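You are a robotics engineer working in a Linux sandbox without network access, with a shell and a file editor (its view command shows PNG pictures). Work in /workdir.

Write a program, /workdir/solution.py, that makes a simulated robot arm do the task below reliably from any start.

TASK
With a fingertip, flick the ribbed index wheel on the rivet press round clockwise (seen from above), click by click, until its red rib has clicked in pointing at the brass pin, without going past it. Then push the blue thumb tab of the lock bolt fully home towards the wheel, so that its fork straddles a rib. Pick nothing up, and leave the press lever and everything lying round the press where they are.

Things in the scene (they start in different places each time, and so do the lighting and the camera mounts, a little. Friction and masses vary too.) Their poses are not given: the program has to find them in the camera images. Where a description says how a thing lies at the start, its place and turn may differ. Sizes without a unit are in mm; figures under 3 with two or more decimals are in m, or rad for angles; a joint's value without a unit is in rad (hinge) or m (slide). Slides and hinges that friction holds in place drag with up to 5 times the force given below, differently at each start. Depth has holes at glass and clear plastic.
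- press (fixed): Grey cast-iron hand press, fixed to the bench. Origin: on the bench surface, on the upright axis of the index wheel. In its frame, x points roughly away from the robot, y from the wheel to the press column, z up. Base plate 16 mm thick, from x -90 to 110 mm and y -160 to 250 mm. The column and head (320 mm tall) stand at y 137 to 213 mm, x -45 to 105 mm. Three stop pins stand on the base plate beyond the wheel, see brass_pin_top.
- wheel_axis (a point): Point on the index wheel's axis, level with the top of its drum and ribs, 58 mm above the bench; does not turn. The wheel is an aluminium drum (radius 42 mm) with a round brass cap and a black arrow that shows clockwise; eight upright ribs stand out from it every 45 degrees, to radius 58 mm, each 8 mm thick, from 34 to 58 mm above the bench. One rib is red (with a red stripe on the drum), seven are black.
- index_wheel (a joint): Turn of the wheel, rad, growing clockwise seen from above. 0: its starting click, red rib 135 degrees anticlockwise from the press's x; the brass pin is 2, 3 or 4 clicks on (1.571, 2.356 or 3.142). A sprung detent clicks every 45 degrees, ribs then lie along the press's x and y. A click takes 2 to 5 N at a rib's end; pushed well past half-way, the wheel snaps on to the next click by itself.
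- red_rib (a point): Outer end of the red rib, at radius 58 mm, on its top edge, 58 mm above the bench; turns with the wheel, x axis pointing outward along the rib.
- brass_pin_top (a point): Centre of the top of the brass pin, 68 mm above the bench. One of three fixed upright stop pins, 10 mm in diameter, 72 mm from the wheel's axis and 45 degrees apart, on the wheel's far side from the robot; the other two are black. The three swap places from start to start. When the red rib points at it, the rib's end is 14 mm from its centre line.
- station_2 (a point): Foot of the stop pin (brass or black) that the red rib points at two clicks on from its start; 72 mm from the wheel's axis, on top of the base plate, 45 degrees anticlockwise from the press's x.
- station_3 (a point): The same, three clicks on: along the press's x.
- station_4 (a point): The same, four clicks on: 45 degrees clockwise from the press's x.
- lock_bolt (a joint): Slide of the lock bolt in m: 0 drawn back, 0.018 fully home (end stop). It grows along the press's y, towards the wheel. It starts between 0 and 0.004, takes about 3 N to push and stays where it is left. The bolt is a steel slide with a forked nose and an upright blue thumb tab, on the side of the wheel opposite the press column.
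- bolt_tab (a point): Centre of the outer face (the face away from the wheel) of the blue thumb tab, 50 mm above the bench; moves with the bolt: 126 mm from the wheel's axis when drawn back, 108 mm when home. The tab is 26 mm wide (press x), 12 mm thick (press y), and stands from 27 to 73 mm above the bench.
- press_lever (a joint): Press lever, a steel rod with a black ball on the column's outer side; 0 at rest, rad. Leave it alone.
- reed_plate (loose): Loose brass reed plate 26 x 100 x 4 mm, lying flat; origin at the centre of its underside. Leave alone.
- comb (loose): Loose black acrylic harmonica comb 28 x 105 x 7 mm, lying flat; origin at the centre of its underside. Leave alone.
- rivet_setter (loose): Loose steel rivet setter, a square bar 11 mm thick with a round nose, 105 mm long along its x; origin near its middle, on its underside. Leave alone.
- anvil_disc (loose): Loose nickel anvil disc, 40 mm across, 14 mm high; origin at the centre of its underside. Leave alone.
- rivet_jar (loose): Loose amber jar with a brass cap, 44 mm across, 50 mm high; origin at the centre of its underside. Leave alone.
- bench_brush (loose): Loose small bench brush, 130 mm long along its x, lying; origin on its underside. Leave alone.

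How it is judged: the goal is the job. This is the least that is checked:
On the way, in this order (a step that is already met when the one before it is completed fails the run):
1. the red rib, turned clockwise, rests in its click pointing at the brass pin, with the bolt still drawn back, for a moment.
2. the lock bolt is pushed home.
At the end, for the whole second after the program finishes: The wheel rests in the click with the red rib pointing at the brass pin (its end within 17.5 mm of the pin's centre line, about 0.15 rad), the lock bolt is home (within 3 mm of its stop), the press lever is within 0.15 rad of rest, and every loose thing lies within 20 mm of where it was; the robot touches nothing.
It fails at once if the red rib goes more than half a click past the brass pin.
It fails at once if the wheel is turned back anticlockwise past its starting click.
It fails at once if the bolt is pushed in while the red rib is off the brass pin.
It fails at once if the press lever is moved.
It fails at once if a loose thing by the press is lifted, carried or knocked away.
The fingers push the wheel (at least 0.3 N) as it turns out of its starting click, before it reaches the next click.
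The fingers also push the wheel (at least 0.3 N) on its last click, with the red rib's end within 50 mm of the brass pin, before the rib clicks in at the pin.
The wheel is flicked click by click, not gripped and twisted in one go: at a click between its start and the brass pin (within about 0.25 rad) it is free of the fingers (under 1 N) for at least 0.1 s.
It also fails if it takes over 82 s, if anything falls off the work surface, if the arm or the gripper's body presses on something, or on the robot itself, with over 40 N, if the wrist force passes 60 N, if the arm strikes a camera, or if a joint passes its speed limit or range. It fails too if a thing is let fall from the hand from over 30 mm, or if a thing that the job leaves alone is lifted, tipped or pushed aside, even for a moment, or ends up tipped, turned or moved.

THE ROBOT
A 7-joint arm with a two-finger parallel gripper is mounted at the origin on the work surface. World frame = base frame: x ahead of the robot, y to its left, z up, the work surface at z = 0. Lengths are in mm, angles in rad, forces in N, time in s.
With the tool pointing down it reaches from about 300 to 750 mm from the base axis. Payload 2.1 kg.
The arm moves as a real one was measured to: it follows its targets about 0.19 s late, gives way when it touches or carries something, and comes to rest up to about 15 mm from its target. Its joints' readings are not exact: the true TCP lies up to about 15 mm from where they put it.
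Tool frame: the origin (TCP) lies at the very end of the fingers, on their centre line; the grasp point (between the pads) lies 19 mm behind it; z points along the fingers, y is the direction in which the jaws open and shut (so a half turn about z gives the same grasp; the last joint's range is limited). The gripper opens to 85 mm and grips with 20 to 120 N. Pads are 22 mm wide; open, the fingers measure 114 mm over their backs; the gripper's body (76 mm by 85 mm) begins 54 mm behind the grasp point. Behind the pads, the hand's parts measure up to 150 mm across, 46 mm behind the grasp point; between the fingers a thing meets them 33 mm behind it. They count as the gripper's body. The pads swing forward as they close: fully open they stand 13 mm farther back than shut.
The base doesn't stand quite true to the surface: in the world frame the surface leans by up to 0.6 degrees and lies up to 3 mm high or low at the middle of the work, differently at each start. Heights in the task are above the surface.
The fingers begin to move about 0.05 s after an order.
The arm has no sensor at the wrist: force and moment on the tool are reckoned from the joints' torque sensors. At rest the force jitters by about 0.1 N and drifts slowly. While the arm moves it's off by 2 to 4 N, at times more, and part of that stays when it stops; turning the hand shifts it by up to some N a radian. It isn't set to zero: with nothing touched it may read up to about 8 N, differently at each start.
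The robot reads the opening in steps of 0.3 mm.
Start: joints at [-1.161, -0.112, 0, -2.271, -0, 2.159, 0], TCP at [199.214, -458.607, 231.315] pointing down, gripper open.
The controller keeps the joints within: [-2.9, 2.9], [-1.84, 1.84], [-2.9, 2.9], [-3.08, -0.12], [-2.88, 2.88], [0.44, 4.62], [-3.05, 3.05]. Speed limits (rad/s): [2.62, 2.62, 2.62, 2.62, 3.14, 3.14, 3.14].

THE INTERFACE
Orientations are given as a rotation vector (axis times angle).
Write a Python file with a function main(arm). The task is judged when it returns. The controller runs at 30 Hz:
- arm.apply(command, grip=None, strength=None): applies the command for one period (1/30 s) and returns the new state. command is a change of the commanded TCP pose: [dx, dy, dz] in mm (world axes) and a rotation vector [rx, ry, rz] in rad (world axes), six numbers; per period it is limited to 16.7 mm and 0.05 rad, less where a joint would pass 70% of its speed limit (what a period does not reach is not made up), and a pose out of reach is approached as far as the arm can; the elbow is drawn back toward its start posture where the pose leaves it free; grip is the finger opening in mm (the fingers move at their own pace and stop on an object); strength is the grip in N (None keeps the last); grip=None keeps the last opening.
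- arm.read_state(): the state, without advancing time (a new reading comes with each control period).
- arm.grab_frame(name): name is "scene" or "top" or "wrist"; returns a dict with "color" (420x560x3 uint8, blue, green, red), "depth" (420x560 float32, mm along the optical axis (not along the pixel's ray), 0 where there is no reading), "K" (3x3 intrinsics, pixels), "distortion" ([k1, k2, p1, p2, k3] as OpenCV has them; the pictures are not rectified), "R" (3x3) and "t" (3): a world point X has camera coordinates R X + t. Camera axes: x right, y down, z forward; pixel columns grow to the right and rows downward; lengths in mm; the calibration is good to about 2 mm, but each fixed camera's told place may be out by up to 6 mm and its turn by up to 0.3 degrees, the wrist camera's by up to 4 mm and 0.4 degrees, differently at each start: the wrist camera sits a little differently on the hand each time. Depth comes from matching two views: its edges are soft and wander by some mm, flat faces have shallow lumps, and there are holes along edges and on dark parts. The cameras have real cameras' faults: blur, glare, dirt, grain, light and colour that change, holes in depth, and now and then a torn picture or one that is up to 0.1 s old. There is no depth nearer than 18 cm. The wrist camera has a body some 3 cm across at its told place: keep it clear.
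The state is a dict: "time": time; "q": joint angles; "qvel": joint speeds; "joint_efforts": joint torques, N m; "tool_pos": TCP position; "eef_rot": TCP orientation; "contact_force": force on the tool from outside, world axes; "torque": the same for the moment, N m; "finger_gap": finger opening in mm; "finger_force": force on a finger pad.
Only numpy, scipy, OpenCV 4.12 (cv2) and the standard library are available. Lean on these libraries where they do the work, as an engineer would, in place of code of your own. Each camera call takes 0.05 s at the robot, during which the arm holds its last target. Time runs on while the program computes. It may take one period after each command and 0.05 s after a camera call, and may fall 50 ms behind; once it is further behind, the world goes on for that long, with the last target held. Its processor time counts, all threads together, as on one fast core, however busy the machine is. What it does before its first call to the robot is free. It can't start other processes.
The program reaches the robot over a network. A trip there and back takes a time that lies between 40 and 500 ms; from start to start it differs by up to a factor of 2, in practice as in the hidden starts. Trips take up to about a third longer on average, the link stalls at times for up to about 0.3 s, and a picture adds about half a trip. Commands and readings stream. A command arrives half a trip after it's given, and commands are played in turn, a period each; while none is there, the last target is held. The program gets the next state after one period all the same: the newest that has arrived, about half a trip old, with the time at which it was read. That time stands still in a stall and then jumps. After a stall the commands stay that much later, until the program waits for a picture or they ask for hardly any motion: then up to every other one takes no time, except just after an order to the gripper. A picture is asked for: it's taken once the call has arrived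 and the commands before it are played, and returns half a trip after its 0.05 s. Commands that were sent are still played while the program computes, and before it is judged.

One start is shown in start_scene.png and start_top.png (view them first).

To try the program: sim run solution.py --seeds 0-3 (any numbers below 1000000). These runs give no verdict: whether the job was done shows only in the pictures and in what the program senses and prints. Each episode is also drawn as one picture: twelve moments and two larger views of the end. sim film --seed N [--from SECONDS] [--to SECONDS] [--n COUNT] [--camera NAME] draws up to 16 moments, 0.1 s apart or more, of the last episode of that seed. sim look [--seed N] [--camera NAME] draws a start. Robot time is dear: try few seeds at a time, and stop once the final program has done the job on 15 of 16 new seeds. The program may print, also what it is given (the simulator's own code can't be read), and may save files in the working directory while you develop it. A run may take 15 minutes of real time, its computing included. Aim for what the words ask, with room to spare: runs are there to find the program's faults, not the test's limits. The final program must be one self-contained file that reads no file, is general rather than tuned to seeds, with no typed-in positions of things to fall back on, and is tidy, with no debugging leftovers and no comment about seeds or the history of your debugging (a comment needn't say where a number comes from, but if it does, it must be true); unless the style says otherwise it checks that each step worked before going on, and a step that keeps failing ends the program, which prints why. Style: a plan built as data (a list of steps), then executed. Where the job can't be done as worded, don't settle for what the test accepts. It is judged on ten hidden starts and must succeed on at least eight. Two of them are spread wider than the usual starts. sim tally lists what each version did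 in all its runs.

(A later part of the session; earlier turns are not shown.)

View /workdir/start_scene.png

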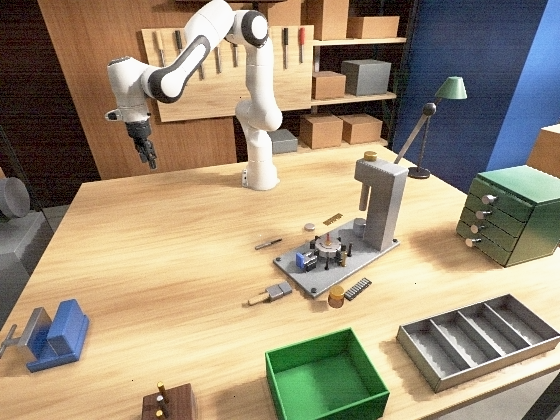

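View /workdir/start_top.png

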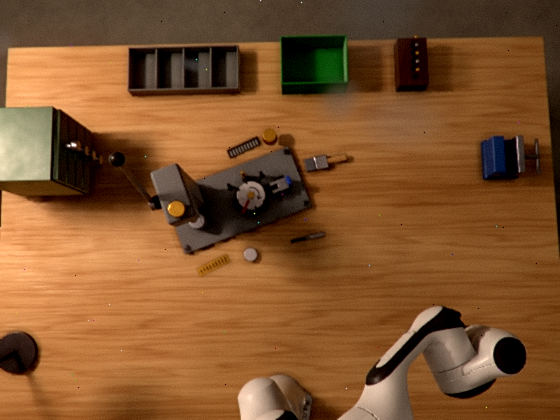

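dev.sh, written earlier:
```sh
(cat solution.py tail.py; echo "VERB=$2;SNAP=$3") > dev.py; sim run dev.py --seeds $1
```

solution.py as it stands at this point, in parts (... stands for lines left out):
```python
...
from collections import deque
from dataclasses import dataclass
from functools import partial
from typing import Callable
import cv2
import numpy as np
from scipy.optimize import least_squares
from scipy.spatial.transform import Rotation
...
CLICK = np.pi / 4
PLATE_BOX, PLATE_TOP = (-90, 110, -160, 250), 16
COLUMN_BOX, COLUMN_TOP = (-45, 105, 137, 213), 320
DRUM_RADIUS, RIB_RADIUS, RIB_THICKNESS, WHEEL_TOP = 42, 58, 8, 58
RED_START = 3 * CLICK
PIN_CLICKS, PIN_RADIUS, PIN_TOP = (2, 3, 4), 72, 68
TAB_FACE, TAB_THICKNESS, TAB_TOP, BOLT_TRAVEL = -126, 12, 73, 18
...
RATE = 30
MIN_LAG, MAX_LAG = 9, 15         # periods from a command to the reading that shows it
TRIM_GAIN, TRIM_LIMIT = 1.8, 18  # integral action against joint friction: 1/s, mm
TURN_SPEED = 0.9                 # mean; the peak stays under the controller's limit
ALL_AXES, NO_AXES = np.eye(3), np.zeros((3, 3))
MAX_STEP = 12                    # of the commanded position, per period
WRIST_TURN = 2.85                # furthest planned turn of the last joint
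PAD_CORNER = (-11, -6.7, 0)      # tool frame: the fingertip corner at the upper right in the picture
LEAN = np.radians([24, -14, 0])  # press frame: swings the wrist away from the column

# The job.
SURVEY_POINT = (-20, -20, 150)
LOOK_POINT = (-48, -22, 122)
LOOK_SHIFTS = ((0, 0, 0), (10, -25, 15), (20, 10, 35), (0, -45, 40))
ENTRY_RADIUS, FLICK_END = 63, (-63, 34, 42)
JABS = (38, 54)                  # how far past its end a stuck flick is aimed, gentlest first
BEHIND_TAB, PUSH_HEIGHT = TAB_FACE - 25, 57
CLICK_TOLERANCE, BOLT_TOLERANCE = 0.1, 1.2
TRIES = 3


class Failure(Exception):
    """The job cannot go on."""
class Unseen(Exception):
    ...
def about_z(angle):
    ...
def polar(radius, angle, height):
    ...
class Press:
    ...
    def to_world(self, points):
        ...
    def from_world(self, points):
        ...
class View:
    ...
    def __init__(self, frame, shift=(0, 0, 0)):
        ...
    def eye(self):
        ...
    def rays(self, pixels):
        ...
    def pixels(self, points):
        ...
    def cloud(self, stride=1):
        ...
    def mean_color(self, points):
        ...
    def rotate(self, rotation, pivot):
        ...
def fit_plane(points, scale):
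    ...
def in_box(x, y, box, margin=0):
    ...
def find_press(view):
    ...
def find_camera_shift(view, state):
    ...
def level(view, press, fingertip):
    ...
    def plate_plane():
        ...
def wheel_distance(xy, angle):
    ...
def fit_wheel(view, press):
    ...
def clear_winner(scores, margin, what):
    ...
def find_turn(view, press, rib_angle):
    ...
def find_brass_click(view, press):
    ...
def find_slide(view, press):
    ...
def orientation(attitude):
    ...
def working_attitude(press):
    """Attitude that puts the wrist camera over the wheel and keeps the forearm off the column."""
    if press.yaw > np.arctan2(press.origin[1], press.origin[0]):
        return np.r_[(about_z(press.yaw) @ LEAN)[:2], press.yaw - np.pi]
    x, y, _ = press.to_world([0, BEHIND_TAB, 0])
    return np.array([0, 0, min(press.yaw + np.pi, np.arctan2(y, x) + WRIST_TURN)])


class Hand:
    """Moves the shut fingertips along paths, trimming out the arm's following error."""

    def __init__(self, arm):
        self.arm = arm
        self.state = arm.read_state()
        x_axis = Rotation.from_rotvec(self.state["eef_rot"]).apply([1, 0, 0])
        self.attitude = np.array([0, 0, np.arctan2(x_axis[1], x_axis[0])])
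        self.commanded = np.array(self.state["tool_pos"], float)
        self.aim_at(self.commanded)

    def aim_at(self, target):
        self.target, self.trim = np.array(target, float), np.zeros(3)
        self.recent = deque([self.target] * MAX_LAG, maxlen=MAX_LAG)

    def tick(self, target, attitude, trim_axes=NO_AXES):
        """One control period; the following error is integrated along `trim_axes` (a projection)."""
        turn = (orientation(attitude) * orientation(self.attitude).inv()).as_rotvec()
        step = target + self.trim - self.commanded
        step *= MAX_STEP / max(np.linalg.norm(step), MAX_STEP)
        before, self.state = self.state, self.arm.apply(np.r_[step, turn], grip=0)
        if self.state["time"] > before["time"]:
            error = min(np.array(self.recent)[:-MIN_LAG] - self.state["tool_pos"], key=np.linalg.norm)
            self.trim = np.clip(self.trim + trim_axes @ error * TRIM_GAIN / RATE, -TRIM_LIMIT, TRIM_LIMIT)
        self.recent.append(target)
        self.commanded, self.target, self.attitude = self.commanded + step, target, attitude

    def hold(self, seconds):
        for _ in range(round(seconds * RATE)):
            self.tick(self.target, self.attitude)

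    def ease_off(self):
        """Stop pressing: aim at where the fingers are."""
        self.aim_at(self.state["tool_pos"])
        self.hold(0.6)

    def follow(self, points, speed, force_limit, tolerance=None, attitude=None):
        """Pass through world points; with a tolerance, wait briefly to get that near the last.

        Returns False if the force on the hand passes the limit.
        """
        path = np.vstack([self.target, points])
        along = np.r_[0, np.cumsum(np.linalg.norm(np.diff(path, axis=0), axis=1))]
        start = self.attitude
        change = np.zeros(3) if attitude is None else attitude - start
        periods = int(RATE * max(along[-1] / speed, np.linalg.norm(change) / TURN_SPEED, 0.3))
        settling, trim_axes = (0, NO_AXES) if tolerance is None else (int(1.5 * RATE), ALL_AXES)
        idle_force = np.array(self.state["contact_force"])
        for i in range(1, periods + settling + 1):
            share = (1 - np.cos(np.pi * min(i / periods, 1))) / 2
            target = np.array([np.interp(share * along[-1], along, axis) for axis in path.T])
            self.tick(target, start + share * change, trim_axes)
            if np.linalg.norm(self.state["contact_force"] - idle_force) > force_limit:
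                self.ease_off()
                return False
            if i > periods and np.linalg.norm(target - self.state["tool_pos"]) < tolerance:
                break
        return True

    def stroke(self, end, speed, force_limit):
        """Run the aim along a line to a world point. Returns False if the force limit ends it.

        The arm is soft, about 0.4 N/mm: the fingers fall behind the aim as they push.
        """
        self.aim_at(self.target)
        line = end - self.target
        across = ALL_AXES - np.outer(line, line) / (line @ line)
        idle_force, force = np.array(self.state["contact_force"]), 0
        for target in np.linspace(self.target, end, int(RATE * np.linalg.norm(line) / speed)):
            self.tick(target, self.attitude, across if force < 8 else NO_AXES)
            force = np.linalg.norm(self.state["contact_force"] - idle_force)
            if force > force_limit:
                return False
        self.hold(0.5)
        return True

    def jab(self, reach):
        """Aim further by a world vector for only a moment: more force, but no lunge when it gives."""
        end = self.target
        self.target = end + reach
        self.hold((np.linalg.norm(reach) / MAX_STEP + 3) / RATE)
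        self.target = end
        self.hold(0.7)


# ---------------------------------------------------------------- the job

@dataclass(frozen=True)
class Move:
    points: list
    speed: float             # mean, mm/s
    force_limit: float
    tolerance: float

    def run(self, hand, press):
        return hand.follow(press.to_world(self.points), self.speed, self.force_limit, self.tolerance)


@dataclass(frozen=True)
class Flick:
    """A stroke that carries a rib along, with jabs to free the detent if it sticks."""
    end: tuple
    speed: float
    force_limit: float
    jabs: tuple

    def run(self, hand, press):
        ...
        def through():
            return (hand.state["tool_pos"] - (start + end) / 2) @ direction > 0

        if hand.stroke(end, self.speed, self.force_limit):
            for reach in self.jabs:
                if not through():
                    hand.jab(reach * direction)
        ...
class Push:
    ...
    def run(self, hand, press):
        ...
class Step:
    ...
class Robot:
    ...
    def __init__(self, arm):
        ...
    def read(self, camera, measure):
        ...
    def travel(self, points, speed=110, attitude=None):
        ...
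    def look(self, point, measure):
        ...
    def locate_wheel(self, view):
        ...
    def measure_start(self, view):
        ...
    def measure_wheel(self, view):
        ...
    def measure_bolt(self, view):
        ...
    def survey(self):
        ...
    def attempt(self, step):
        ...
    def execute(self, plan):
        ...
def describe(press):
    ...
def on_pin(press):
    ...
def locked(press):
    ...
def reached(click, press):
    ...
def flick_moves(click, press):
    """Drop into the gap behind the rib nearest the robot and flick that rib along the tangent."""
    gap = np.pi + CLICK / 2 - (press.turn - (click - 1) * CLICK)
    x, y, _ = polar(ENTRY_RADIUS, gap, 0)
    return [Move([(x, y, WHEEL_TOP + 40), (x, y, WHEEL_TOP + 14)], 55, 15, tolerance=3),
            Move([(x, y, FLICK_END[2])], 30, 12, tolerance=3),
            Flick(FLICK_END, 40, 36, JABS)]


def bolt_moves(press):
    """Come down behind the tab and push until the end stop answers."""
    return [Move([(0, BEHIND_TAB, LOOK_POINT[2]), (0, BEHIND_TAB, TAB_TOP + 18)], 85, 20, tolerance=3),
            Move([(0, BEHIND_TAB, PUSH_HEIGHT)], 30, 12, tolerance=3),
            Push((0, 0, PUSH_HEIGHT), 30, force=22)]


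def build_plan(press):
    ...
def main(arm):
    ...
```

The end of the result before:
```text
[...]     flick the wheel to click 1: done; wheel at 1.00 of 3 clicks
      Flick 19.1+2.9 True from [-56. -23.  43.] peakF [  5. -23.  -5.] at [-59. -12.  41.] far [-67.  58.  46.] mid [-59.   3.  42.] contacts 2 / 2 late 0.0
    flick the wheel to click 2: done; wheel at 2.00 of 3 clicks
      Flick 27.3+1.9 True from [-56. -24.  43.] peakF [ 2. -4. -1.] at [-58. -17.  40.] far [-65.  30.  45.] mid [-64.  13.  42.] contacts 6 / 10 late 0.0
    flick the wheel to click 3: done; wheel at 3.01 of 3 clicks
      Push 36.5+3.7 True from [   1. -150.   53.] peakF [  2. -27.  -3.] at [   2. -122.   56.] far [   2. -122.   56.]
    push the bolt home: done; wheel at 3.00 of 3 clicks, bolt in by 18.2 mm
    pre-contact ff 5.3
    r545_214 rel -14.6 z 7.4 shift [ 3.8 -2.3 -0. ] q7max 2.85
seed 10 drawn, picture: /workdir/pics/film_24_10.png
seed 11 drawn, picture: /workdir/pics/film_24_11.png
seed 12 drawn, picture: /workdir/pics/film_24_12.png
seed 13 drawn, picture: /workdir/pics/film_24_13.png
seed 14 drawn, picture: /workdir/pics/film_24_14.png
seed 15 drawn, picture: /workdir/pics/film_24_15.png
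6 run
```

```bash
cd /workdir; cat > an3.py <<'E'
import sys,pickle,numpy as np
from solution import *
for nm in sys.argv[1:]:
    d=pickle.load(open(f'data/{nm}.pk','rb'));print(nm)
    for k,(a,b,o,yaw,sp,ok) in enumerate(d['ev']):
        if sp in(35,31): continue
        R=about_z(yaw);f0=d['log'][a-1][1]['contact_force']
        for i in range(a,b):
            c,s,t,tr=d['log'][i]
            if s['finger_force']>.2: print(k,sp,i-a,round(s['time'],2),((t-o)@R).round(1),((s['tool_pos']-o)@R).round(1),((s['contact_force']-f0)@R).round(1),round(s['finger_force'],1))
E
python3 an3.py r545_214 r644_18 r567_0 r621_69
```

View /workdir/pics/film_24_14.png

```text
r545_214
5 80 3 13.78 [-64.9  34.   44.4] [-56.6  39.   46.8] [-5.3  5.3  2. ] 5.3
5 80 4 13.8 [-66.3  34.   46.2] [-57.   38.6  46.7] [-4.6  5.7  2.8] 4.0
5 80 7 13.93 [-71.   34.   54.4] [-57.2  38.7  46.6] [-0.9 -0.2 -0.5] 0.9
5 80 8 13.96 [-71.   34.   58.4] [-57.2  38.7  46.6] [-0.7 -0.2 -0.5] 0.7
5 80 9 13.98 [-71.   34.   62.5] [-57.2  38.7  46.6] [-0.8 -0.3 -0.4] 0.9
5 80 10 14.01 [-71.   34.   66.7] [-57.2  38.7  46.6] [-0.7 -0.3 -0.5] 0.7
5 80 11 14.03 [-71.   34.   70.8] [-57.2  38.7  46.6] [-0.7 -0.4 -0.5] 0.8
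5 80 12 14.08 [-71.   34.   74.8] [-57.2  38.7  46.6] [-0.7 -0.3 -0.5] 0.7
5 80 13 14.12 [-71.   34.   78.5] [-57.2  38.7  46.6] [-0.8 -0.4 -0.5] 0.9
5 80 14 14.15 [-71.   34.   81.8] [-57.2  38.7  46.6] [-0.8 -0.2 -0.6] 0.7
5 80 15 14.18 [-71.   34.   84.6] [-57.2  38.7  46.6] [-0.8 -0.4 -0.6] 0.9
5 80 16 14.2 [-71.   34.   86.9] [-57.2  38.7  46.6] [-0.8 -0.3 -0.6] 0.8
5 80 17 14.23 [-71.   34.   88.6] [-57.2  38.7  46.6] [-0.7 -0.3 -0.5] 0.7
5 80 18 14.28 [-71.   34.   89.7] [-57.3  38.7  46.6] [-0.4 -0.6 -0.9] 0.6
20 80 0 40.21 [   2.4 -122.6   56.3] [   2.6 -124.3   56.4] [-0.1  3.4  0. ] 2.8
20 80 1 40.25 [   2.4 -122.8   56.3] [   2.5 -125.    56.4] [ 0.2  8.2 -0. ] 0.4
r644_18
20 80 3 37.62 [   4.6 -118.    54.5] [   3.2 -117.3   55.3] [-1.4 -0.4  0.7] 0.6
20 80 4 37.66 [   4.6 -119.6   54.5] [   3.2 -117.3   55.2] [-1.6 -0.3  0.7] 0.7
20 80 5 37.68 [   4.6 -121.8   54.5] [   3.2 -117.3   55.2] [-1.6 -0.4  0.5] 0.6
20 80 6 37.73 [   4.6 -124.3   54.5] [   3.2 -117.3   55.2] [-1.4 -0.4  0.1] 0.6
20 80 7 37.76 [   4.6 -127.2   54.5] [   3.1 -117.3   55.2] [-1.3 -0.2  0.2] 0.7
20 80 8 37.79 [   4.6 -130.5   54.5] [   3.1 -117.3   55.2] [-1.3 -0.2  0.2] 0.7
20 80 9 37.83 [   4.6 -133.8   54.8] [   3.1 -117.3   55.2] [-1.3 -0.   0.1] 0.6
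20 80 10 37.85 [   4.6 -133.8   58.6] [   3.1 -117.3   55.2] [-1.3 -0.2  0.2] 0.6
20 80 11 37.88 [   4.6 -133.8   62.6] [   3.1 -117.4   55.2] [-1.2  0.3 -0. ] 0.5
20 80 12 37.92 [   4.6 -133.8   66.7] [   3.1 -117.4   55.3] [-1.1  0.7 -0.2] 0.3
r567_0
25 80 5 44.12 [   1.4 -130.2   54.9] [   1.  -126.1   54.9] [-0.1 -0.1 -0. ] 0.3
25 80 6 44.14 [   1.4 -132.7   54.9] [   1.  -126.1   54.9] [-0.2 -0.4 -0.1] 0.4
25 80 7 44.17 [   1.4 -135.6   54.9] [   1.  -126.1   54.9] [ 0.1 -0.4  0. ] 0.3
r621_69
20 80 0 35.88 [   1.8 -116.5   55.9] [   1.  -117.2   56. ] [-1.   0.4  0.7] 0.4
20 80 1 35.91 [   1.8 -116.8   55.9] [   1.1 -117.2   56. ] [-1.3  0.4  0.6] 0.4
20 80 2 35.93 [   1.8 -117.5   55.9] [   1.1 -117.2   55.9] [-1.2  0.8  0.5] 0.4
20 80 3 35.98 [   1.8 -118.7   55.9] [   1.2 -117.2   55.9] [-1.1  0.7  0.5] 0.3
20 80 4 36.01 [   1.8 -120.4   55.9] [   1.2 -117.1   55.8] [-1.1  0.7  0.5] 0.3
20 80 5 36.03 [   1.8 -122.5   55.9] [   1.2 -117.1   55.8] [-1.   0.7  0.4] 0.3
20 80 6 36.08 [   1.8 -125.1   55.9] [   1.2 -117.1   55.8] [-1.3  0.8  0.3] 0.3
20 80 7 36.09 [   1.8 -128.    55.9] [   1.3 -117.1   55.9] [-1.3  0.9  0.2] 0.3
```

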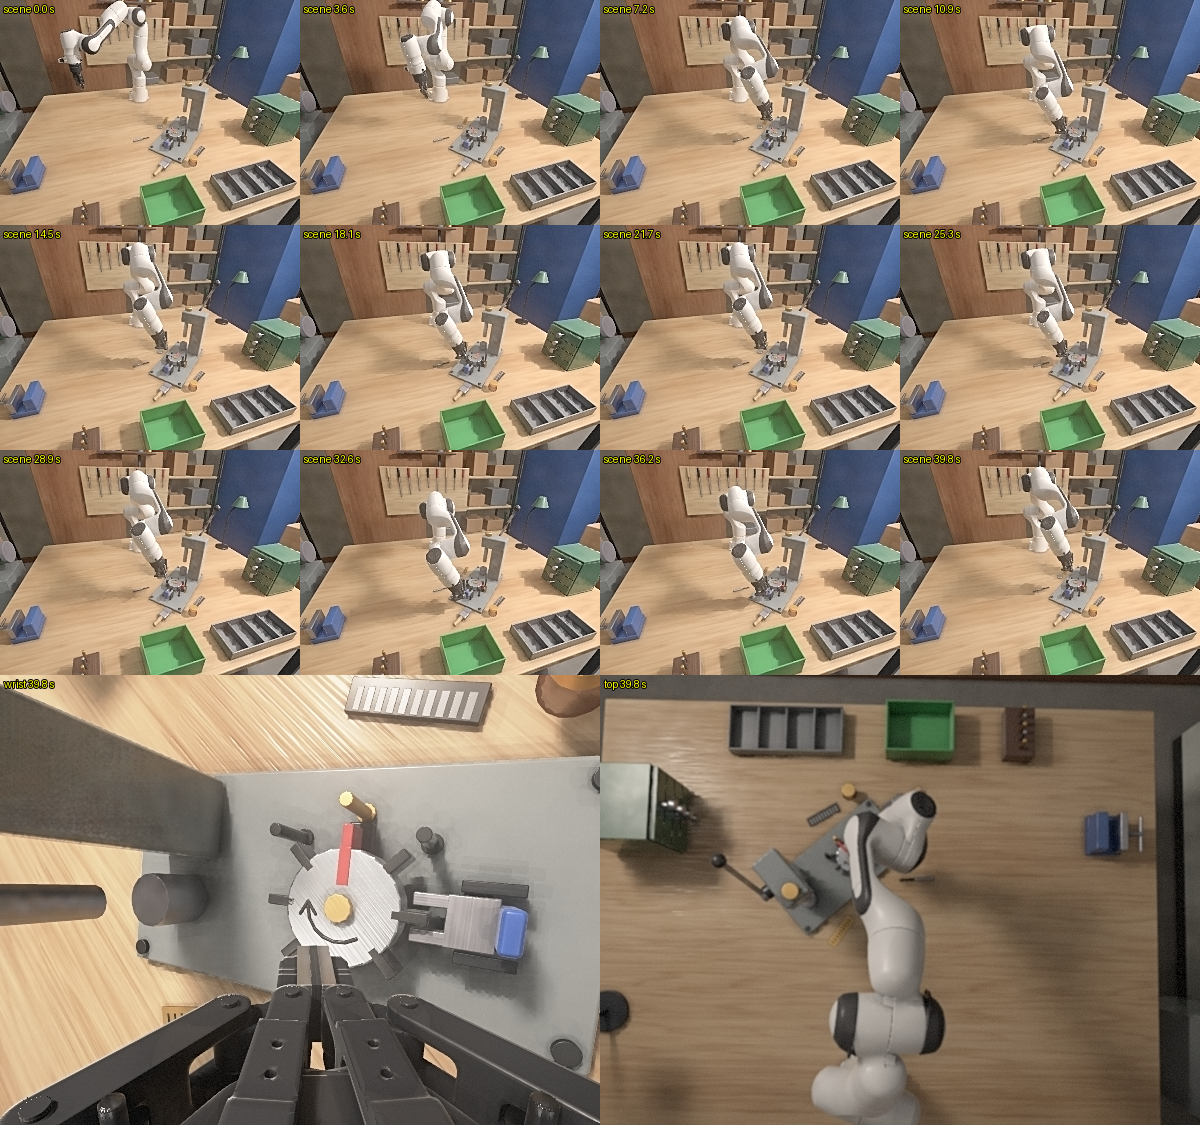

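```bash
cd /workdir; python3 - <<'E'
s=open('solution.py').read()
def rep(a,b):
    global s
    assert s.count(a)==1,a
    s=s.replace(a,b)
def between(a,b,new):
    global s
    i=s.index(a);j=s.index(b,i);s=s[:i]+new+s[j:]
between("    def jab(","# ---------------------------------------------------------------- the job",'''    def jab(self, far, rest):
        """Aim at `far` for only a moment, then at `rest`: more force, but little lunge when it gives."""
        self.target = far
        self.hold((np.linalg.norm(far + self.trim - self.commanded) / MAX_STEP + 2) / RATE)
        self.target = rest
        self.hold(0.7)


''')
rep("hand.jab(reach * direction)","hand.jab(end + reach * direction, press.to_world(self.rest))")
rep("    jabs: tuple\n","    jabs: tuple\n    rest: tuple\n")
rep("Flick(FLICK_END, 40, 36, JABS)","Flick(FLICK_END, 40, 36, JABS, JAB_REST)")
rep("BEHIND_TAB, PUSH","JAB_REST = (-72, 36, 44)         # where the fingers fall back to after a jab, outside the ribs\nBEHIND_TAB, PUSH")
rep("JABS = (38, 54)","JABS = (40, 56)")
open('solution.py','w').write(s)
E
sh dev.sh 15 0 0; sh dev.sh 0-1 0 0; sed -n '1,50p;255,520p' solution.py
```

```text
seed 15: ran (44.46 s, 0.51 s of it while the program computed)
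  peaks (forces smoothed over 0.04 s; joint_speed as a share of its limit): {'wrist_N': 26.12, 'joint_speed': 0.26}
  printed:
      Flick 10.8+2.8 True from [-58. -24.  44.] peakF [  3. -27.  -6.] at [-60. -11.  38.] far [-63.  57.  47.] mid [-59.  10.  41.] contacts 2 / 2 late 0.0
    flick the wheel to click 1: done; wheel at 1.00 of 3 clicks
      Flick 19.1+2.9 True from [-56. -23.  43.] peakF [  5. -23.  -5.] at [-59. -12.  41.] far [-67.  58.  46.] mid [-59.   3.  42.] contacts 2 / 2 late 0.0
    flick the wheel to click 2: done; wheel at 2.00 of 3 clicks
      Flick 27.3+1.9 True from [-56. -24.  43.] peakF [ 2. -4. -1.] at [-58. -17.  40.] far [-65.  30.  45.] mid [-64.  13.  42.] contacts 6 / 10 late 0.0
    flick the wheel to click 3: done; wheel at 3.01 of 3 clicks
      Push 36.5+3.7 True from [   1. -150.   53.] peakF [  2. -27.  -3.] at [   2. -122.   56.] far [   2. -122.   56.]
    push the bolt home: done; wheel at 3.00 of 3 clicks, bolt in by 18.2 mm
    pre-contact ff 5.3
    r545_214 rel -14.6 z 7.4 shift [ 3.8 -2.3 -0. ] q7max 2.85
seed 15 drawn, picture: /workdir/pics/film_25_15.png
1 run
seed 0: ran (41.75 s, 0.54 s of it while the program computed)
  peaks (forces smoothed over 0.04 s; joint_speed as a share of its limit): {'wrist_N': 28.19, 'joint_speed': 0.45}
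  printed:
      Flick 9.4+2.8 True from [-61. -24.  42.] peakF [ -4. -30.   0.] at [-57.  -6.  42.] far [-61.  36.  42.] mid [-58.  12.  42.] contacts 3 / 3 late 0.0
    flick the wheel to click 1: done; wheel at 0.99 of 3 clicks
      Flick 17.3+2.8 True from [-59. -25.  43.] peakF [ -0. -21.   0.] at [-56.  -7.  41.] far [-61.  59.  40.] mid [-56.   5.  41.] contacts 1 / 1 late 0.0
    flick the wheel to click 2: done; wheel at 2.00 of 3 clicks
      Flick 25.8+1.9 True from [-59. -24.  43.] peakF [ 2.  3. -3.] at [-59.  24.  41.] far [-60.  34.  42.] mid [-56.  12.  41.] contacts 6 / 7 late 0.0
    flick the wheel to click 3: done; wheel at 3.00 of 3 clicks
      Push 33.5+4.1 True from [  -0. -152.   58.] peakF [  3. -26.  -4.] at [   5. -116.   56.] far [   5. -116.   56.]
    push the bolt home: done; wheel at 3.00 of 3 clicks, bolt in by 19.1 mm
    pre-contact ff 0.9
    r587_-183 rel 4.6 z 8.3 shift [-1.5 -4.  -0. ] q7max 2.5
seed 1: ran (35.07 s, 0.53 s of it while the program computed)
  peaks (forces smoothed over 0.04 s; joint_speed as a share of its limit): {'wrist_N': 24.85, 'joint_speed': 0.3}
  printed:
      Flick 11.5+2.8 True from [-60. -23.  40.] peakF [ -0. -27.  -3.] at [-56.  -7.  40.] far [-58.  43.  40.] mid [-57.  15.  41.] contacts 2 / 2 late 0.0
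    flick the wheel to click 1: done; wheel at 1.00 of 2 clicks
      Flick 18.9+1.9 True from [-59. -25.  44.] peakF [-1. -4.  1.] at [-56. -11.  38.] far [-66.  33.  43.] mid [-59.  13.  40.] contacts 8 / 10 late 0.0
    flick the wheel to click 2: done; wheel at 2.00 of 2 clicks
      Push 26.7+4.2 True from [  -1. -150.   58.] peakF [  6. -23.  -7.] at [   3. -115.   55.] far [   3. -115.   55.]
    push the bolt home: done; wheel at 2.00 of 2 clicks, bolt in by 19.2 mm
    pre-contact ff 0.7
    r621_64 rel 17.9 z 4.2 shift [ 2.9 -3.6 -0. ] q7max 2.36
seed 0 drawn, picture: /workdir/pics/film_27_0.png
seed 1 drawn, picture: /workdir/pics/film_27_1.png
2 run
"""Flick the press's index wheel round to the brass pin, then push the lock bolt home.

The top camera finds the press roughly; the wrist camera then measures it relative to the
fingertips. The shut fingers drop between two ribs on the robot's side of the wheel and flick
along its tangent, a line on which they run off the rib's end before the next click, then lift
out. The wheel is measured again after every step.

Lengths are in mm, angles in rad, forces in N. Planned points are in the press's frame.
"""
from collections import deque
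from dataclasses import dataclass
from functools import partial
from typing import Callable

import cv2
import numpy as np
from scipy.optimize import least_squares
from scipy.spatial.transform import Rotation

# The press.
CLICK = np.pi / 4
PLATE_BOX, PLATE_TOP = (-90, 110, -160, 250), 16
COLUMN_BOX, COLUMN_TOP = (-45, 105, 137, 213), 320
DRUM_RADIUS, RIB_RADIUS, RIB_THICKNESS, WHEEL_TOP = 42, 58, 8, 58
RED_START = 3 * CLICK
PIN_CLICKS, PIN_RADIUS, PIN_TOP = (2, 3, 4), 72, 68
TAB_FACE, TAB_THICKNESS, TAB_TOP, BOLT_TRAVEL = -126, 12, 73, 18

# The robot.
RATE = 30
MIN_LAG, MAX_LAG = 9, 15         # periods from a command to the reading that shows it
TRIM_GAIN, TRIM_LIMIT = 1.8, 18  # integral action against joint friction: 1/s, mm
TURN_SPEED = 0.9                 # mean; the peak stays under the controller's limit
ALL_AXES, NO_AXES = np.eye(3), np.zeros((3, 3))
MAX_STEP = 12                    # of the commanded position, per period
WRIST_TURN = 2.85                # furthest planned turn of the last joint
PAD_CORNER = (-11, -6.7, 0)      # tool frame: the fingertip corner at the upper right in the picture
LEAN = np.radians([24, -14, 0])  # press frame: swings the wrist away from the column

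# The job.
SURVEY_POINT = (-20, -20, 150)
LOOK_POINT = (-48, -22, 122)
LOOK_SHIFTS = ((0, 0, 0), (10, -25, 15), (20, 10, 35), (0, -45, 40))
ENTRY_RADIUS, FLICK_END = 63, (-63, 34, 42)
JABS = (38, 54)                  # how far past its end a stuck flick is aimed, gentlest first
BEHIND_TAB, PUSH_HEIGHT = TAB_FACE - 25, 57
CLICK_TOLERANCE, BOLT_TOLERANCE = 0.1, 1.2
TRIES = 3


    redness = [view.mean_color(press.to_world([polar(r, RED_START - turn, WHEEL_TOP) for r in radii]))
               @ [1, -2, 1] for turn in turns]
    return turns[clear_winner(redness, 20, "red rib")]


def find_brass_click(view, press):
    """The number of clicks from the start to the brass pin."""
    pin_head = np.mgrid[-2:3:2, -2:3:2, -8:1:2].reshape(3, -1).T
    yellowness = [view.mean_color(press.to_world(pin_head + polar(PIN_RADIUS, RED_START - k * CLICK, PIN_TOP)))
                  @ [-1, 0, 1] for k in PIN_CLICKS]
    return PIN_CLICKS[clear_winner(yellowness, 25, "brass pin")]


def find_slide(view, press):
    """How far the bolt is pushed in, from the top of its tab."""
    x, y, z = press.from_world(view.cloud()).T
    top = y[in_box(x, y, (-13, 13, TAB_FACE, TAB_FACE + TAB_THICKNESS + BOLT_TRAVEL), 8) & (abs(z - TAB_TOP) < 2.5)]
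    if len(top) < 60:
        raise Unseen("the bolt's tab is not in the picture")
    return np.percentile(top, [5, 95]).mean() - TAB_THICKNESS / 2 - TAB_FACE


# ---------------------------------------------------------------- moving

def orientation(attitude):
    """Tool orientation for (lean about x, lean about y, heading); the heading may pass half a turn."""
    return Rotation.from_rotvec([*attitude[:2], 0]) * Rotation.from_euler("xz", [np.pi, attitude[2]])


def working_attitude(press):
    """Attitude that puts the wrist camera over the wheel and keeps the forearm off the column."""
    if press.yaw > np.arctan2(press.origin[1], press.origin[0]):
        return np.r_[(about_z(press.yaw) @ LEAN)[:2], press.yaw - np.pi]
    x, y, _ = press.to_world([0, BEHIND_TAB, 0])
    return np.array([0, 0, min(press.yaw + np.pi, np.arctan2(y, x) + WRIST_TURN)])


class Hand:
    """Moves the shut fingertips along paths, trimming out the arm's following error."""

    def __init__(self, arm):
        self.arm = arm
        self.state = arm.read_state()
        x_axis = Rotation.from_rotvec(self.state["eef_rot"]).apply([1, 0, 0])
        self.attitude = np.array([0, 0, np.arctan2(x_axis[1], x_axis[0])])
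        self.commanded = np.array(self.state["tool_pos"], float)
        self.aim_at(self.commanded)

    def aim_at(self, target):
        self.target, self.trim = np.array(target, float), np.zeros(3)
        self.recent = deque([self.target] * MAX_LAG, maxlen=MAX_LAG)

    def tick(self, target, attitude, trim_axes=NO_AXES):
        """One control period; the following error is integrated along `trim_axes` (a projection)."""
        turn = (orientation(attitude) * orientation(self.attitude).inv()).as_rotvec()
        step = target + self.trim - self.commanded
        step *= MAX_STEP / max(np.linalg.norm(step), MAX_STEP)
        before, self.state = self.state, self.arm.apply(np.r_[step, turn], grip=0)
        if self.state["time"] > before["time"]:
            error = min(np.array(self.recent)[:-MIN_LAG] - self.state["tool_pos"], key=np.linalg.norm)
            self.trim = np.clip(self.trim + trim_axes @ error * TRIM_GAIN / RATE, -TRIM_LIMIT, TRIM_LIMIT)
        self.recent.append(target)
        self.commanded, self.target, self.attitude = self.commanded + step, target, attitude

    def hold(self, seconds):
        for _ in range(round(seconds * RATE)):
            self.tick(self.target, self.attitude)

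    def ease_off(self):
        """Stop pressing: aim at where the fingers are."""
        self.aim_at(self.state["tool_pos"])
        self.hold(0.6)

    def follow(self, points, speed, force_limit, tolerance=None, attitude=None):
        """Pass through world points; with a tolerance, wait briefly to get that near the last.

        Returns False if the force on the hand passes the limit.
        """
        path = np.vstack([self.target, points])
        along = np.r_[0, np.cumsum(np.linalg.norm(np.diff(path, axis=0), axis=1))]
        start = self.attitude
        change = np.zeros(3) if attitude is None else attitude - start
        periods = int(RATE * max(along[-1] / speed, np.linalg.norm(change) / TURN_SPEED, 0.3))
        settling, trim_axes = (0, NO_AXES) if tolerance is None else (int(1.5 * RATE), ALL_AXES)
        idle_force = np.array(self.state["contact_force"])
        for i in range(1, periods + settling + 1):
            share = (1 - np.cos(np.pi * min(i / periods, 1))) / 2
            target = np.array([np.interp(share * along[-1], along, axis) for axis in path.T])
            self.tick(target, start + share * change, trim_axes)
            if np.linalg.norm(self.state["contact_force"] - idle_force) > force_limit:
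                self.ease_off()
                return False
            if i > periods and np.linalg.norm(target - self.state["tool_pos"]) < tolerance:
                break
        return True

    def stroke(self, end, speed, force_limit):
        """Run the aim along a line to a world point. Returns False if the force limit ends it.

        The arm is soft, about 0.4 N/mm: the fingers fall behind the aim as they push.
        """
        self.aim_at(self.target)
        line = end - self.target
        across = ALL_AXES - np.outer(line, line) / (line @ line)
        idle_force, force = np.array(self.state["contact_force"]), 0
        for target in np.linspace(self.target, end, int(RATE * np.linalg.norm(line) / speed)):
            self.tick(target, self.attitude, across if force < 8 else NO_AXES)
            force = np.linalg.norm(self.state["contact_force"] - idle_force)
            if force > force_limit:
                return False
        self.hold(0.5)
        return True

    def jab(self, reach):
        """Aim further by a world vector for only a moment: more force, but no lunge when it gives."""
        end = self.target
        self.target = end + reach
        self.hold((np.linalg.norm(reach) / MAX_STEP + 3) / RATE)
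        self.target = end
        self.hold(0.7)


# ---------------------------------------------------------------- the job

@dataclass(frozen=True)
class Move:
    points: list
    speed: float             # mean, mm/s
    force_limit: float
    tolerance: float

    def run(self, hand, press):
        return hand.follow(press.to_world(self.points), self.speed, self.force_limit, self.tolerance)


@dataclass(frozen=True)
class Flick:
    """A stroke that carries a rib along, with jabs to free the detent if it sticks."""
    end: tuple
    speed: float
    force_limit: float
    jabs: tuple

    def run(self, hand, press):
        start, end = hand.target, press.to_world(self.end)
        direction = (end - start) / np.linalg.norm(end - start)

        def through():
            return (hand.state["tool_pos"] - (start + end) / 2) @ direction > 0

        if hand.stroke(end, self.speed, self.force_limit):
            for reach in self.jabs:
                if not through():
                    hand.jab(reach * direction)
        if through():
            return True
        hand.ease_off()
        return False


@dataclass(frozen=True)
class Push:
    """A stroke that is meant to end against a stop, at the given force."""
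    towards: tuple
    speed: float
    force: float

    def run(self, hand, press):
        stopped = not hand.stroke(press.to_world(self.towards), self.speed, self.force)
        hand.ease_off()
        return stopped


@dataclass(frozen=True)
class Step:
    name: str
    ready: Callable          # press -> whether it is safe to make the moves
    moves: Callable          # press -> list of moves; one that fails ends the list
    release: list            # displacements that take the fingers clear afterwards
    viewpoint: tuple         # where the result is looked at
    measure: Callable        # (robot, view) -> updates what is known of the press
    done: Callable           # press -> whether the step has worked


class Robot:
    """The hand, the cameras, and what they have shown of the press."""

    def __init__(self, arm):
        self.arm, self.hand = arm, Hand(arm)
        self.press = self.camera_shift = None

    def read(self, camera, measure):
        for _ in range(TRIES):
            try:
                return measure(View(self.arm.grab_frame(camera)))
            except Unseen as unseen:
                reason = unseen
                self.hand.hold(0.4)
        raise Failure(f"{camera} camera: {reason}")

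    def travel(self, points, speed=110, attitude=None):
        if not self.hand.follow(points, speed, force_limit=30, attitude=attitude):
            raise Failure("the arm met something on a free move")

    def look(self, point, measure):
        """Measure the press with the wrist camera, trying other viewpoints if need be."""
        for shift in LOOK_SHIFTS:
            self.travel([self.press.to_world(np.add(point, shift))])
            self.hand.hold(0.4)
            view = View(self.arm.grab_frame("wrist"), self.camera_shift)
            try:
                return measure(self, view)
            except Unseen as unseen:
                reason = unseen
        raise Failure(f"wrist camera: {reason}")

    def locate_wheel(self, view):
        """Update the press's origin; return the angle of the ribs in its frame."""
        rise = level(view, self.press, self.hand.state["tool_pos"])
        raised = Press(self.press.to_world([0, 0, rise]), self.press.yaw)
        centre, rib_angle = fit_wheel(view, raised)
        self.press.origin = raised.to_world([*centre, 0])
        return rib_angle

    def measure_start(self, view):
        self.press.yaw += self.locate_wheel(view)
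        if abs(find_turn(view, self.press, 0)) > CLICK / 2:
            raise Unseen("the red rib is not in its starting click")
        self.press.brass_click = find_brass_click(view, self.press)

    def measure_wheel(self, view):
        self.press.turn = find_turn(view, self.press, self.locate_wheel(view))

    def measure_bolt(self, view):
        self.measure_wheel(view)
        self.press.slide = find_slide(view, self.press)

    def survey(self):
        """Shut the fingers, find the press, go over its wheel and see which pin is the brass one."""
        self.hand.hold(0.1)
        self.press = self.read("top", find_press)
        for _ in range(10):
            if self.hand.state["finger_gap"] < 1:
                break
            self.hand.hold(0.2)
        else:
            raise Failure("the fingers do not shut")
        self.camera_shift = self.read("wrist", partial(find_camera_shift, state=self.hand.state))
        overhead = np.r_[self.press.to_world(SURVEY_POINT)[:2], self.hand.target[2]]
        self.travel([overhead], speed=160, attitude=working_attitude(self.press))
        self.look(SURVEY_POINT, Robot.measure_start)

    def attempt(self, step):
        for move in step.moves(self.press):
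            if not move.run(self.hand, self.press):
                break
        here = self.press.from_world(self.hand.target)
        self.travel(self.press.to_world(here + np.cumsum(step.release, axis=0)), speed=80)
        self.look(step.viewpoint, step.measure)

    def execute(self, plan):
        for step in plan:
            tries = 0
            while not step.done(self.press):
                if tries == TRIES or not step.ready(self.press):
                    raise Failure(f"cannot {step.name} ({tries} tries): {describe(self.press)}")
Traceback (most recent call last):
  File "<stdin>", line 21, in <module>
  File "<stdin>", line 4, in rep
AssertionError: BEHIND_TAB, PUSH
```

```bash
cd /workdir; python3 - <<'E' && sh dev.sh 15 0 0
s=open('solution.py').read()
def rep(a,b):
    global s
    assert s.count(a)==1,a
    s=s.replace(a,b)
def between(a,b,new):
    global s
    i=s.index(a);j=s.index(b,i);s=s[:i]+new+s[j:]
between("    def jab(","# ---------------------------------------------------------------- the job",'''    def jab(self, far, rest):
        """Aim at `far` for only a moment, then at `rest`: more force, but little lunge when it gives."""
        periods = np.linalg.norm(far - self.target) / MAX_STEP + 2
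        self.target = far
        self.hold(periods / RATE)
        self.target = rest
        self.hold(0.7)


''')
rep("hand.jab(reach * direction)","hand.jab(end + reach * direction, press.to_world(self.rest))")
rep("    jabs: tuple\n","    jabs: tuple\n    rest: tuple\n")
rep("Flick(FLICK_END, 40, 36, JABS)","Flick(FLICK_END, 40, 36, JABS, JAB_REST)")
rep("\nBEHIND_TAB, PUSH","\nJAB_REST = (-72, 36, 44)         # where the fingers fall back to after a jab, outside the ribs\nBEHIND_TAB, PUSH")
rep("JABS = (38, 54)","JABS = (40, 56)")
rep('''    top = y[in_box(x, y, (-13, 13, TAB_FACE, TAB_FACE + TAB_THICKNESS + BOLT_TRAVEL), 8) & (abs(z - TAB_TOP) < 2.5)]
''','''    top = y[in_box(x, y, TAB_BOX, 8) & (abs(z - TAB_TOP) < 2.5)]
''')
rep("= -126, 12, 73, 18\n","= -126, 12, 73, 18\nTAB_BOX = (-13, 13, TAB_FACE, TAB_FACE + TAB_THICKNESS + BOLT_TRAVEL)  # over its whole travel\n")
rep('''    yellowness = [view.mean_color(press.to_world(pin_head + polar(PIN_RADIUS, RED_START - k * CLICK, PIN_TOP)))
                  @ [-1, 0, 1] for k in PIN_CLICKS]
''','''    tops = [polar(PIN_RADIUS, RED_START - click * CLICK, PIN_TOP) for click in PIN_CLICKS]
    yellowness = [view.mean_color(press.to_world(top + pin_head)) @ [-1, 0, 1] for top in tops]
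''')
rep("TURN_SPEED = 0.9                 # mean;","TURN_SPEED = 0.9                 # mean, rad/s;")
rep("ALL_AXES, NO_AXES = np.eye(3), np.zeros((3, 3))\n","")
rep("away from the column\n","away from the column\nALL_AXES, NO_AXES = np.eye(3), np.zeros((3, 3))\n")
open('solution.py','w').write(s)
E
```

```text
seed 15: ran (43.32 s, 0.49 s of it while the program computed)
  peaks (forces smoothed over 0.04 s; joint_speed as a share of its limit): {'wrist_N': 25.09, 'joint_speed': 0.26}
  printed:
      Flick 10.8+2.8 True from [-58. -24.  44.] peakF [  3. -27.  -6.] at [-60. -11.  38.] far [-66.  53.  47.] mid [-59.  10.  41.] contacts 2 / 2 late 0.0
    flick the wheel to click 1: done; wheel at 1.00 of 3 clicks
      Flick 19.2+1.9 True from [-57. -23.  42.] peakF [  5. -20.  -5.] at [-59. -13.  41.] far [-62.  16.  44.] mid [-61.  10.  43.] contacts 4 / 4 late 0.0
    flick the wheel to click 2: done; wheel at 2.00 of 3 clicks
      Flick 26.5+2.8 True from [-56. -23.  43.] peakF [  4. -26.  -4.] at [-59. -12.  41.] far [-70.  53.  45.] mid [-59.   9.  42.] contacts 2 / 2 late 0.0
    flick the wheel to click 3: done; wheel at 3.00 of 3 clicks
      Push 35.4+3.6 True from [   3. -151.   57.] peakF [  1. -27.  -1.] at [   1. -122.   55.] far [   1. -122.   55.]
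    push the bolt home: done; wheel at 3.00 of 3 clicks, bolt in by 18.9 mm
    pre-contact ff 2.8
    r545_213 rel -14.6 z 7.4 shift [ 3.8 -2.3 -0. ] q7max 2.85
seed 15 drawn, picture: /workdir/pics/film_28_15.png
1 run
```

```bash
cd /workdir; sim run solution.py --seeds 100-107 | grep -v drawn
```

```text
seed 100: ran (40.77 s, 0.48 s of it while the program computed)
  peaks (forces smoothed over 0.04 s; joint_speed as a share of its limit): {'wrist_N': 24.91, 'joint_speed': 0.29}
  printed:
    flick the wheel to click 1: done; wheel at 1.00 of 3 clicks
    flick the wheel to click 2: done; wheel at 2.00 of 3 clicks
    flick the wheel to click 3: done; wheel at 3.00 of 3 clicks
    push the bolt home: done; wheel at 3.00 of 3 clicks, bolt in by 19.0 mm
seed 101: ran (46.05 s, 0.42 s of it while the program computed)
  peaks (forces smoothed over 0.04 s; joint_speed as a share of its limit): {'wrist_N': 21.95, 'joint_speed': 0.39}
  printed:
    flick the wheel to click 1: done; wheel at 1.01 of 4 clicks
    flick the wheel to click 2: done; wheel at 2.00 of 4 clicks
    flick the wheel to click 3: done; wheel at 3.00 of 4 clicks
    flick the wheel to click 4: done; wheel at 4.00 of 4 clicks
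    push the bolt home: done; wheel at 4.00 of 4 clicks, bolt in by 19.3 mm
seed 102: ran (39.95 s, 0.47 s of it while the program computed)
  peaks (forces smoothed over 0.04 s; joint_speed as a share of its limit): {'wrist_N': 24.6, 'joint_speed': 0.29}
  printed:
    flick the wheel to click 1: done; wheel at 1.00 of 3 clicks
    flick the wheel to click 2: done; wheel at 2.00 of 3 clicks
    flick the wheel to click 3: done; wheel at 3.00 of 3 clicks
    push the bolt home: done; wheel at 3.00 of 3 clicks, bolt in by 19.1 mm
seed 103: ran (33.27 s, 0.43 s of it while the program computed)
  peaks (forces smoothed over 0.04 s; joint_speed as a share of its limit): {'wrist_N': 23.03, 'joint_speed': 0.47}
  printed:
    flick the wheel to click 1: done; wheel at 1.00 of 2 clicks
    flick the wheel to click 2: done; wheel at 2.00 of 2 clicks
    push the bolt home: done; wheel at 2.00 of 2 clicks, bolt in by 19.5 mm
seed 104: ran (42.09 s, 0.52 s of it while the program computed)
  peaks (forces smoothed over 0.04 s; joint_speed as a share of its limit): {'wrist_N': 24.55, 'joint_speed': 0.28}
  printed:
    flick the wheel to click 1: done; wheel at 1.00 of 3 clicks
    flick the wheel to click 2: done; wheel at 2.00 of 3 clicks
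    flick the wheel to click 3: done; wheel at 3.00 of 3 clicks
    push the bolt home: done; wheel at 3.00 of 3 clicks, bolt in by 19.0 mm
seed 105: ran (49.28 s, 0.5 s of it while the program computed)
  peaks (forces smoothed over 0.04 s; joint_speed as a share of its limit): {'wrist_N': 24.76, 'joint_speed': 0.26}
  printed:
    flick the wheel to click 1: done; wheel at 0.99 of 4 clicks
    flick the wheel to click 2: done; wheel at 2.00 of 4 clicks
    flick the wheel to click 3: done; wheel at 3.00 of 4 clicks
    flick the wheel to click 4: done; wheel at 4.00 of 4 clicks
    push the bolt home: done; wheel at 4.00 of 4 clicks, bolt in by 18.3 mm
seed 106: ran (41.31 s, 0.49 s of it while the program computed)
  peaks (forces smoothed over 0.04 s; joint_speed as a share of its limit): {'wrist_N': 24.48, 'joint_speed': 0.42}
  printed:
    flick the wheel to click 1: done; wheel at 1.00 of 3 clicks
    flick the wheel to click 2: done; wheel at 2.00 of 3 clicks
    flick the wheel to click 3: done; wheel at 3.00 of 3 clicks
    push the bolt home: done; wheel at 3.00 of 3 clicks, bolt in by 19.0 mm
seed 107: ran (34.55 s, 0.43 s of it while the program computed)
  peaks (forces smoothed over 0.04 s; joint_speed as a share of its limit): {'wrist_N': 23.02, 'joint_speed': 0.36}
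  printed:
    flick the wheel to click 1: done; wheel at 1.00 of 2 clicks
    flick the wheel to click 2: done; wheel at 2.00 of 2 clicks
    push the bolt home: done; wheel at 2.00 of 2 clicks, bolt in by 19.3 mm
8 run
```

```bash
cd /workdir; sim run solution.py --seeds 108-115 | grep -v drawn | grep -v "to click"; sim tally; python3 -c "
import cv2,numpy as np,glob,os
im=[]
for s in range(100,116):
    f=max(glob.glob(f'pics/film_*_{s}.png'),key=os.path.getmtime);i=cv2.resize(cv2.imread(f)[675:,:600],(440,330));cv2.putText(i,str(s),(10,320),0,.8,(0,255,255),2);im.append(i)
cv2.imwrite('m.png',np.vstack([np.hstack(im[i:i+4]) for i in range(0,16,4)]))"
```

View /workdir/m.png

```text
seed 108: ran (34.06 s, 0.42 s of it while the program computed)
  peaks (forces smoothed over 0.04 s; joint_speed as a share of its limit): {'wrist_N': 20.97, 'joint_speed': 0.39}
  printed:
    push the bolt home: done; wheel at 2.01 of 2 clicks, bolt in by 19.1 mm
seed 109: ran (32.42 s, 0.4 s of it while the program computed)
  peaks (forces smoothed over 0.04 s; joint_speed as a share of its limit): {'wrist_N': 23.34, 'joint_speed': 0.27}
  printed:
    push the bolt home: done; wheel at 2.00 of 2 clicks, bolt in by 18.4 mm
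seed 110: ran (41.41 s, 0.46 s of it while the program computed)
  peaks (forces smoothed over 0.04 s; joint_speed as a share of its limit): {'wrist_N': 23.79, 'joint_speed': 0.34}
  printed:
    push the bolt home: done; wheel at 3.01 of 3 clicks, bolt in by 19.3 mm
seed 111: ran (48.47 s, 0.5 s of it while the program computed)
  peaks (forces smoothed over 0.04 s; joint_speed as a share of its limit): {'wrist_N': 22.7, 'joint_speed': 0.47}
  printed:
    push the bolt home: done; wheel at 4.02 of 4 clicks, bolt in by 19.4 mm
seed 112: ran (42.43 s, 0.39 s of it while the program computed)
  peaks (forces smoothed over 0.04 s; joint_speed as a share of its limit): {'wrist_N': 23.84, 'joint_speed': 0.28}
  printed:
    push the bolt home: done; wheel at 3.00 of 3 clicks, bolt in by 18.9 mm
seed 113: ran (48.24 s, 0.55 s of it while the program computed)
  peaks (forces smoothed over 0.04 s; joint_speed as a share of its limit): {'wrist_N': 23.05, 'joint_speed': 0.39}
  printed:
    push the bolt home: done; wheel at 4.00 of 4 clicks, bolt in by 18.7 mm
seed 114: ran (41.38 s, 0.45 s of it while the program computed)
  peaks (forces smoothed over 0.04 s; joint_speed as a share of its limit): {'wrist_N': 23.75, 'joint_speed': 0.38}
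  printed:
    push the bolt home: done; wheel at 3.00 of 3 clicks, bolt in by 19.0 mm
seed 115: ran (49.35 s, 0.57 s of it while the program computed)
  peaks (forces smoothed over 0.04 s; joint_speed as a share of its limit): {'wrist_N': 21.85, 'joint_speed': 0.28}
  printed:
    push the bolt home: done; wheel at 4.00 of 4 clicks, bolt in by 19.7 mm
8 run
version 1, cap.py: 4 runs, on seeds 0-3; peak wrist force 0 N, highest fall 0 mm, largest shift of a thing to be left alone 0 mm
version 2, ex1.py: 4 runs, on seeds 0-3; peak wrist force 1 N, highest fall 0 mm, largest shift of a thing to be left alone 0 mm
version 3, dev.py: 2 runs, on seeds 2-3; peak wrist force 28 N, highest fall 0 mm, largest shift of a thing to be left alone 0 mm
version 4, dev.py: 4 runs, on seeds 0-3; peak wrist force 32 N, highest fall 0 mm, largest shift of a thing to be left alone 0 mm
version 5, dev.py: 4 runs, on seeds 0-3; peak wrist force 27 N, highest fall 0 mm, largest shift of a thing to be left alone 0 mm
version 6, dev.py: 9 runs, on seeds 0-1,10-15; peak wrist force 28 N, highest fall 0 mm, largest shift of a thing to be left alone 0 mm
version 7, dev.py: 1 runs, on seeds 15; peak wrist force 25 N, highest fall 0 mm, largest shift of a thing to be left alone 0 mm
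version 8, solution.py as it stands: 16 runs, on seeds 100-115; peak wrist force 25 N, highest fall 0 mm, largest shift of a thing to be left alone 0 mm
```

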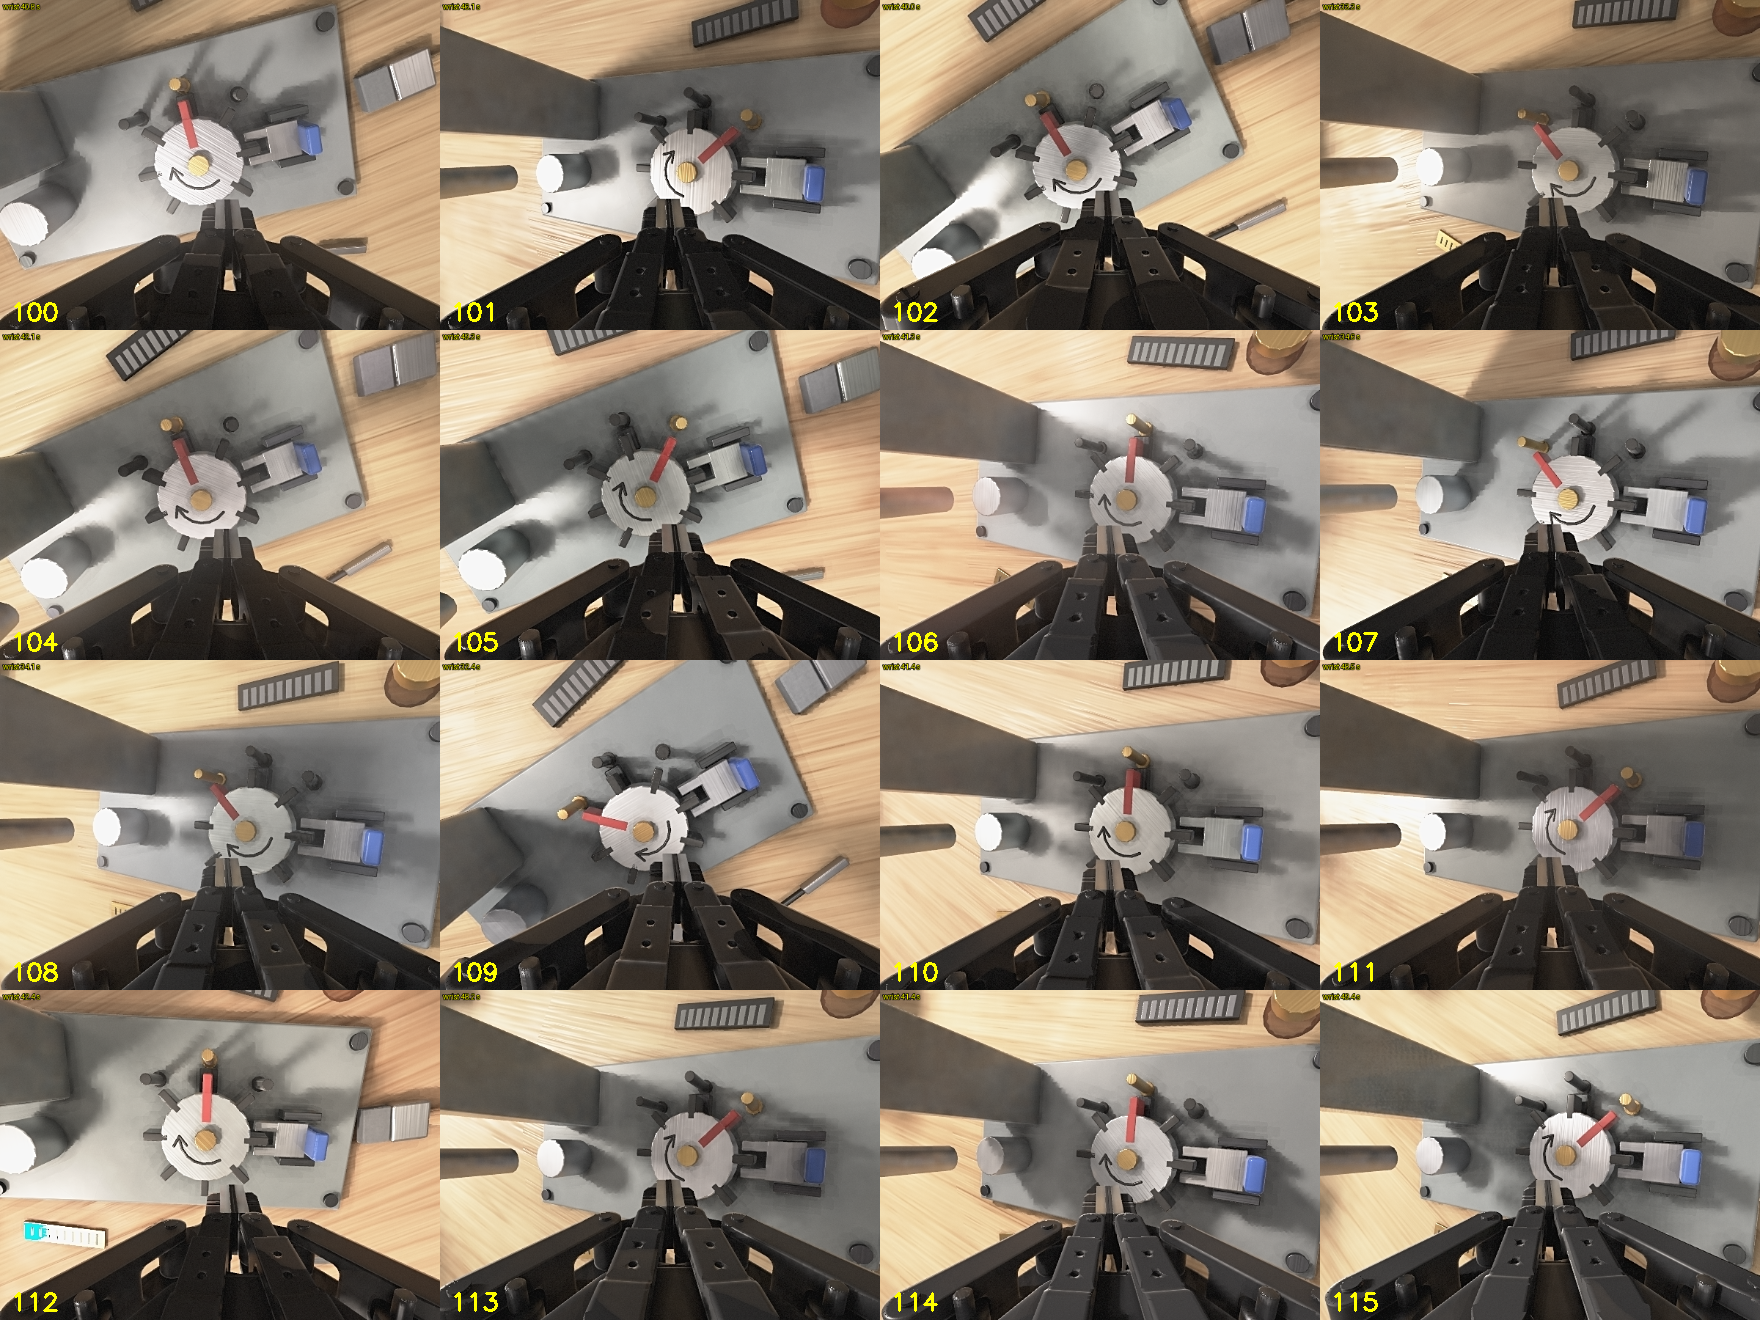

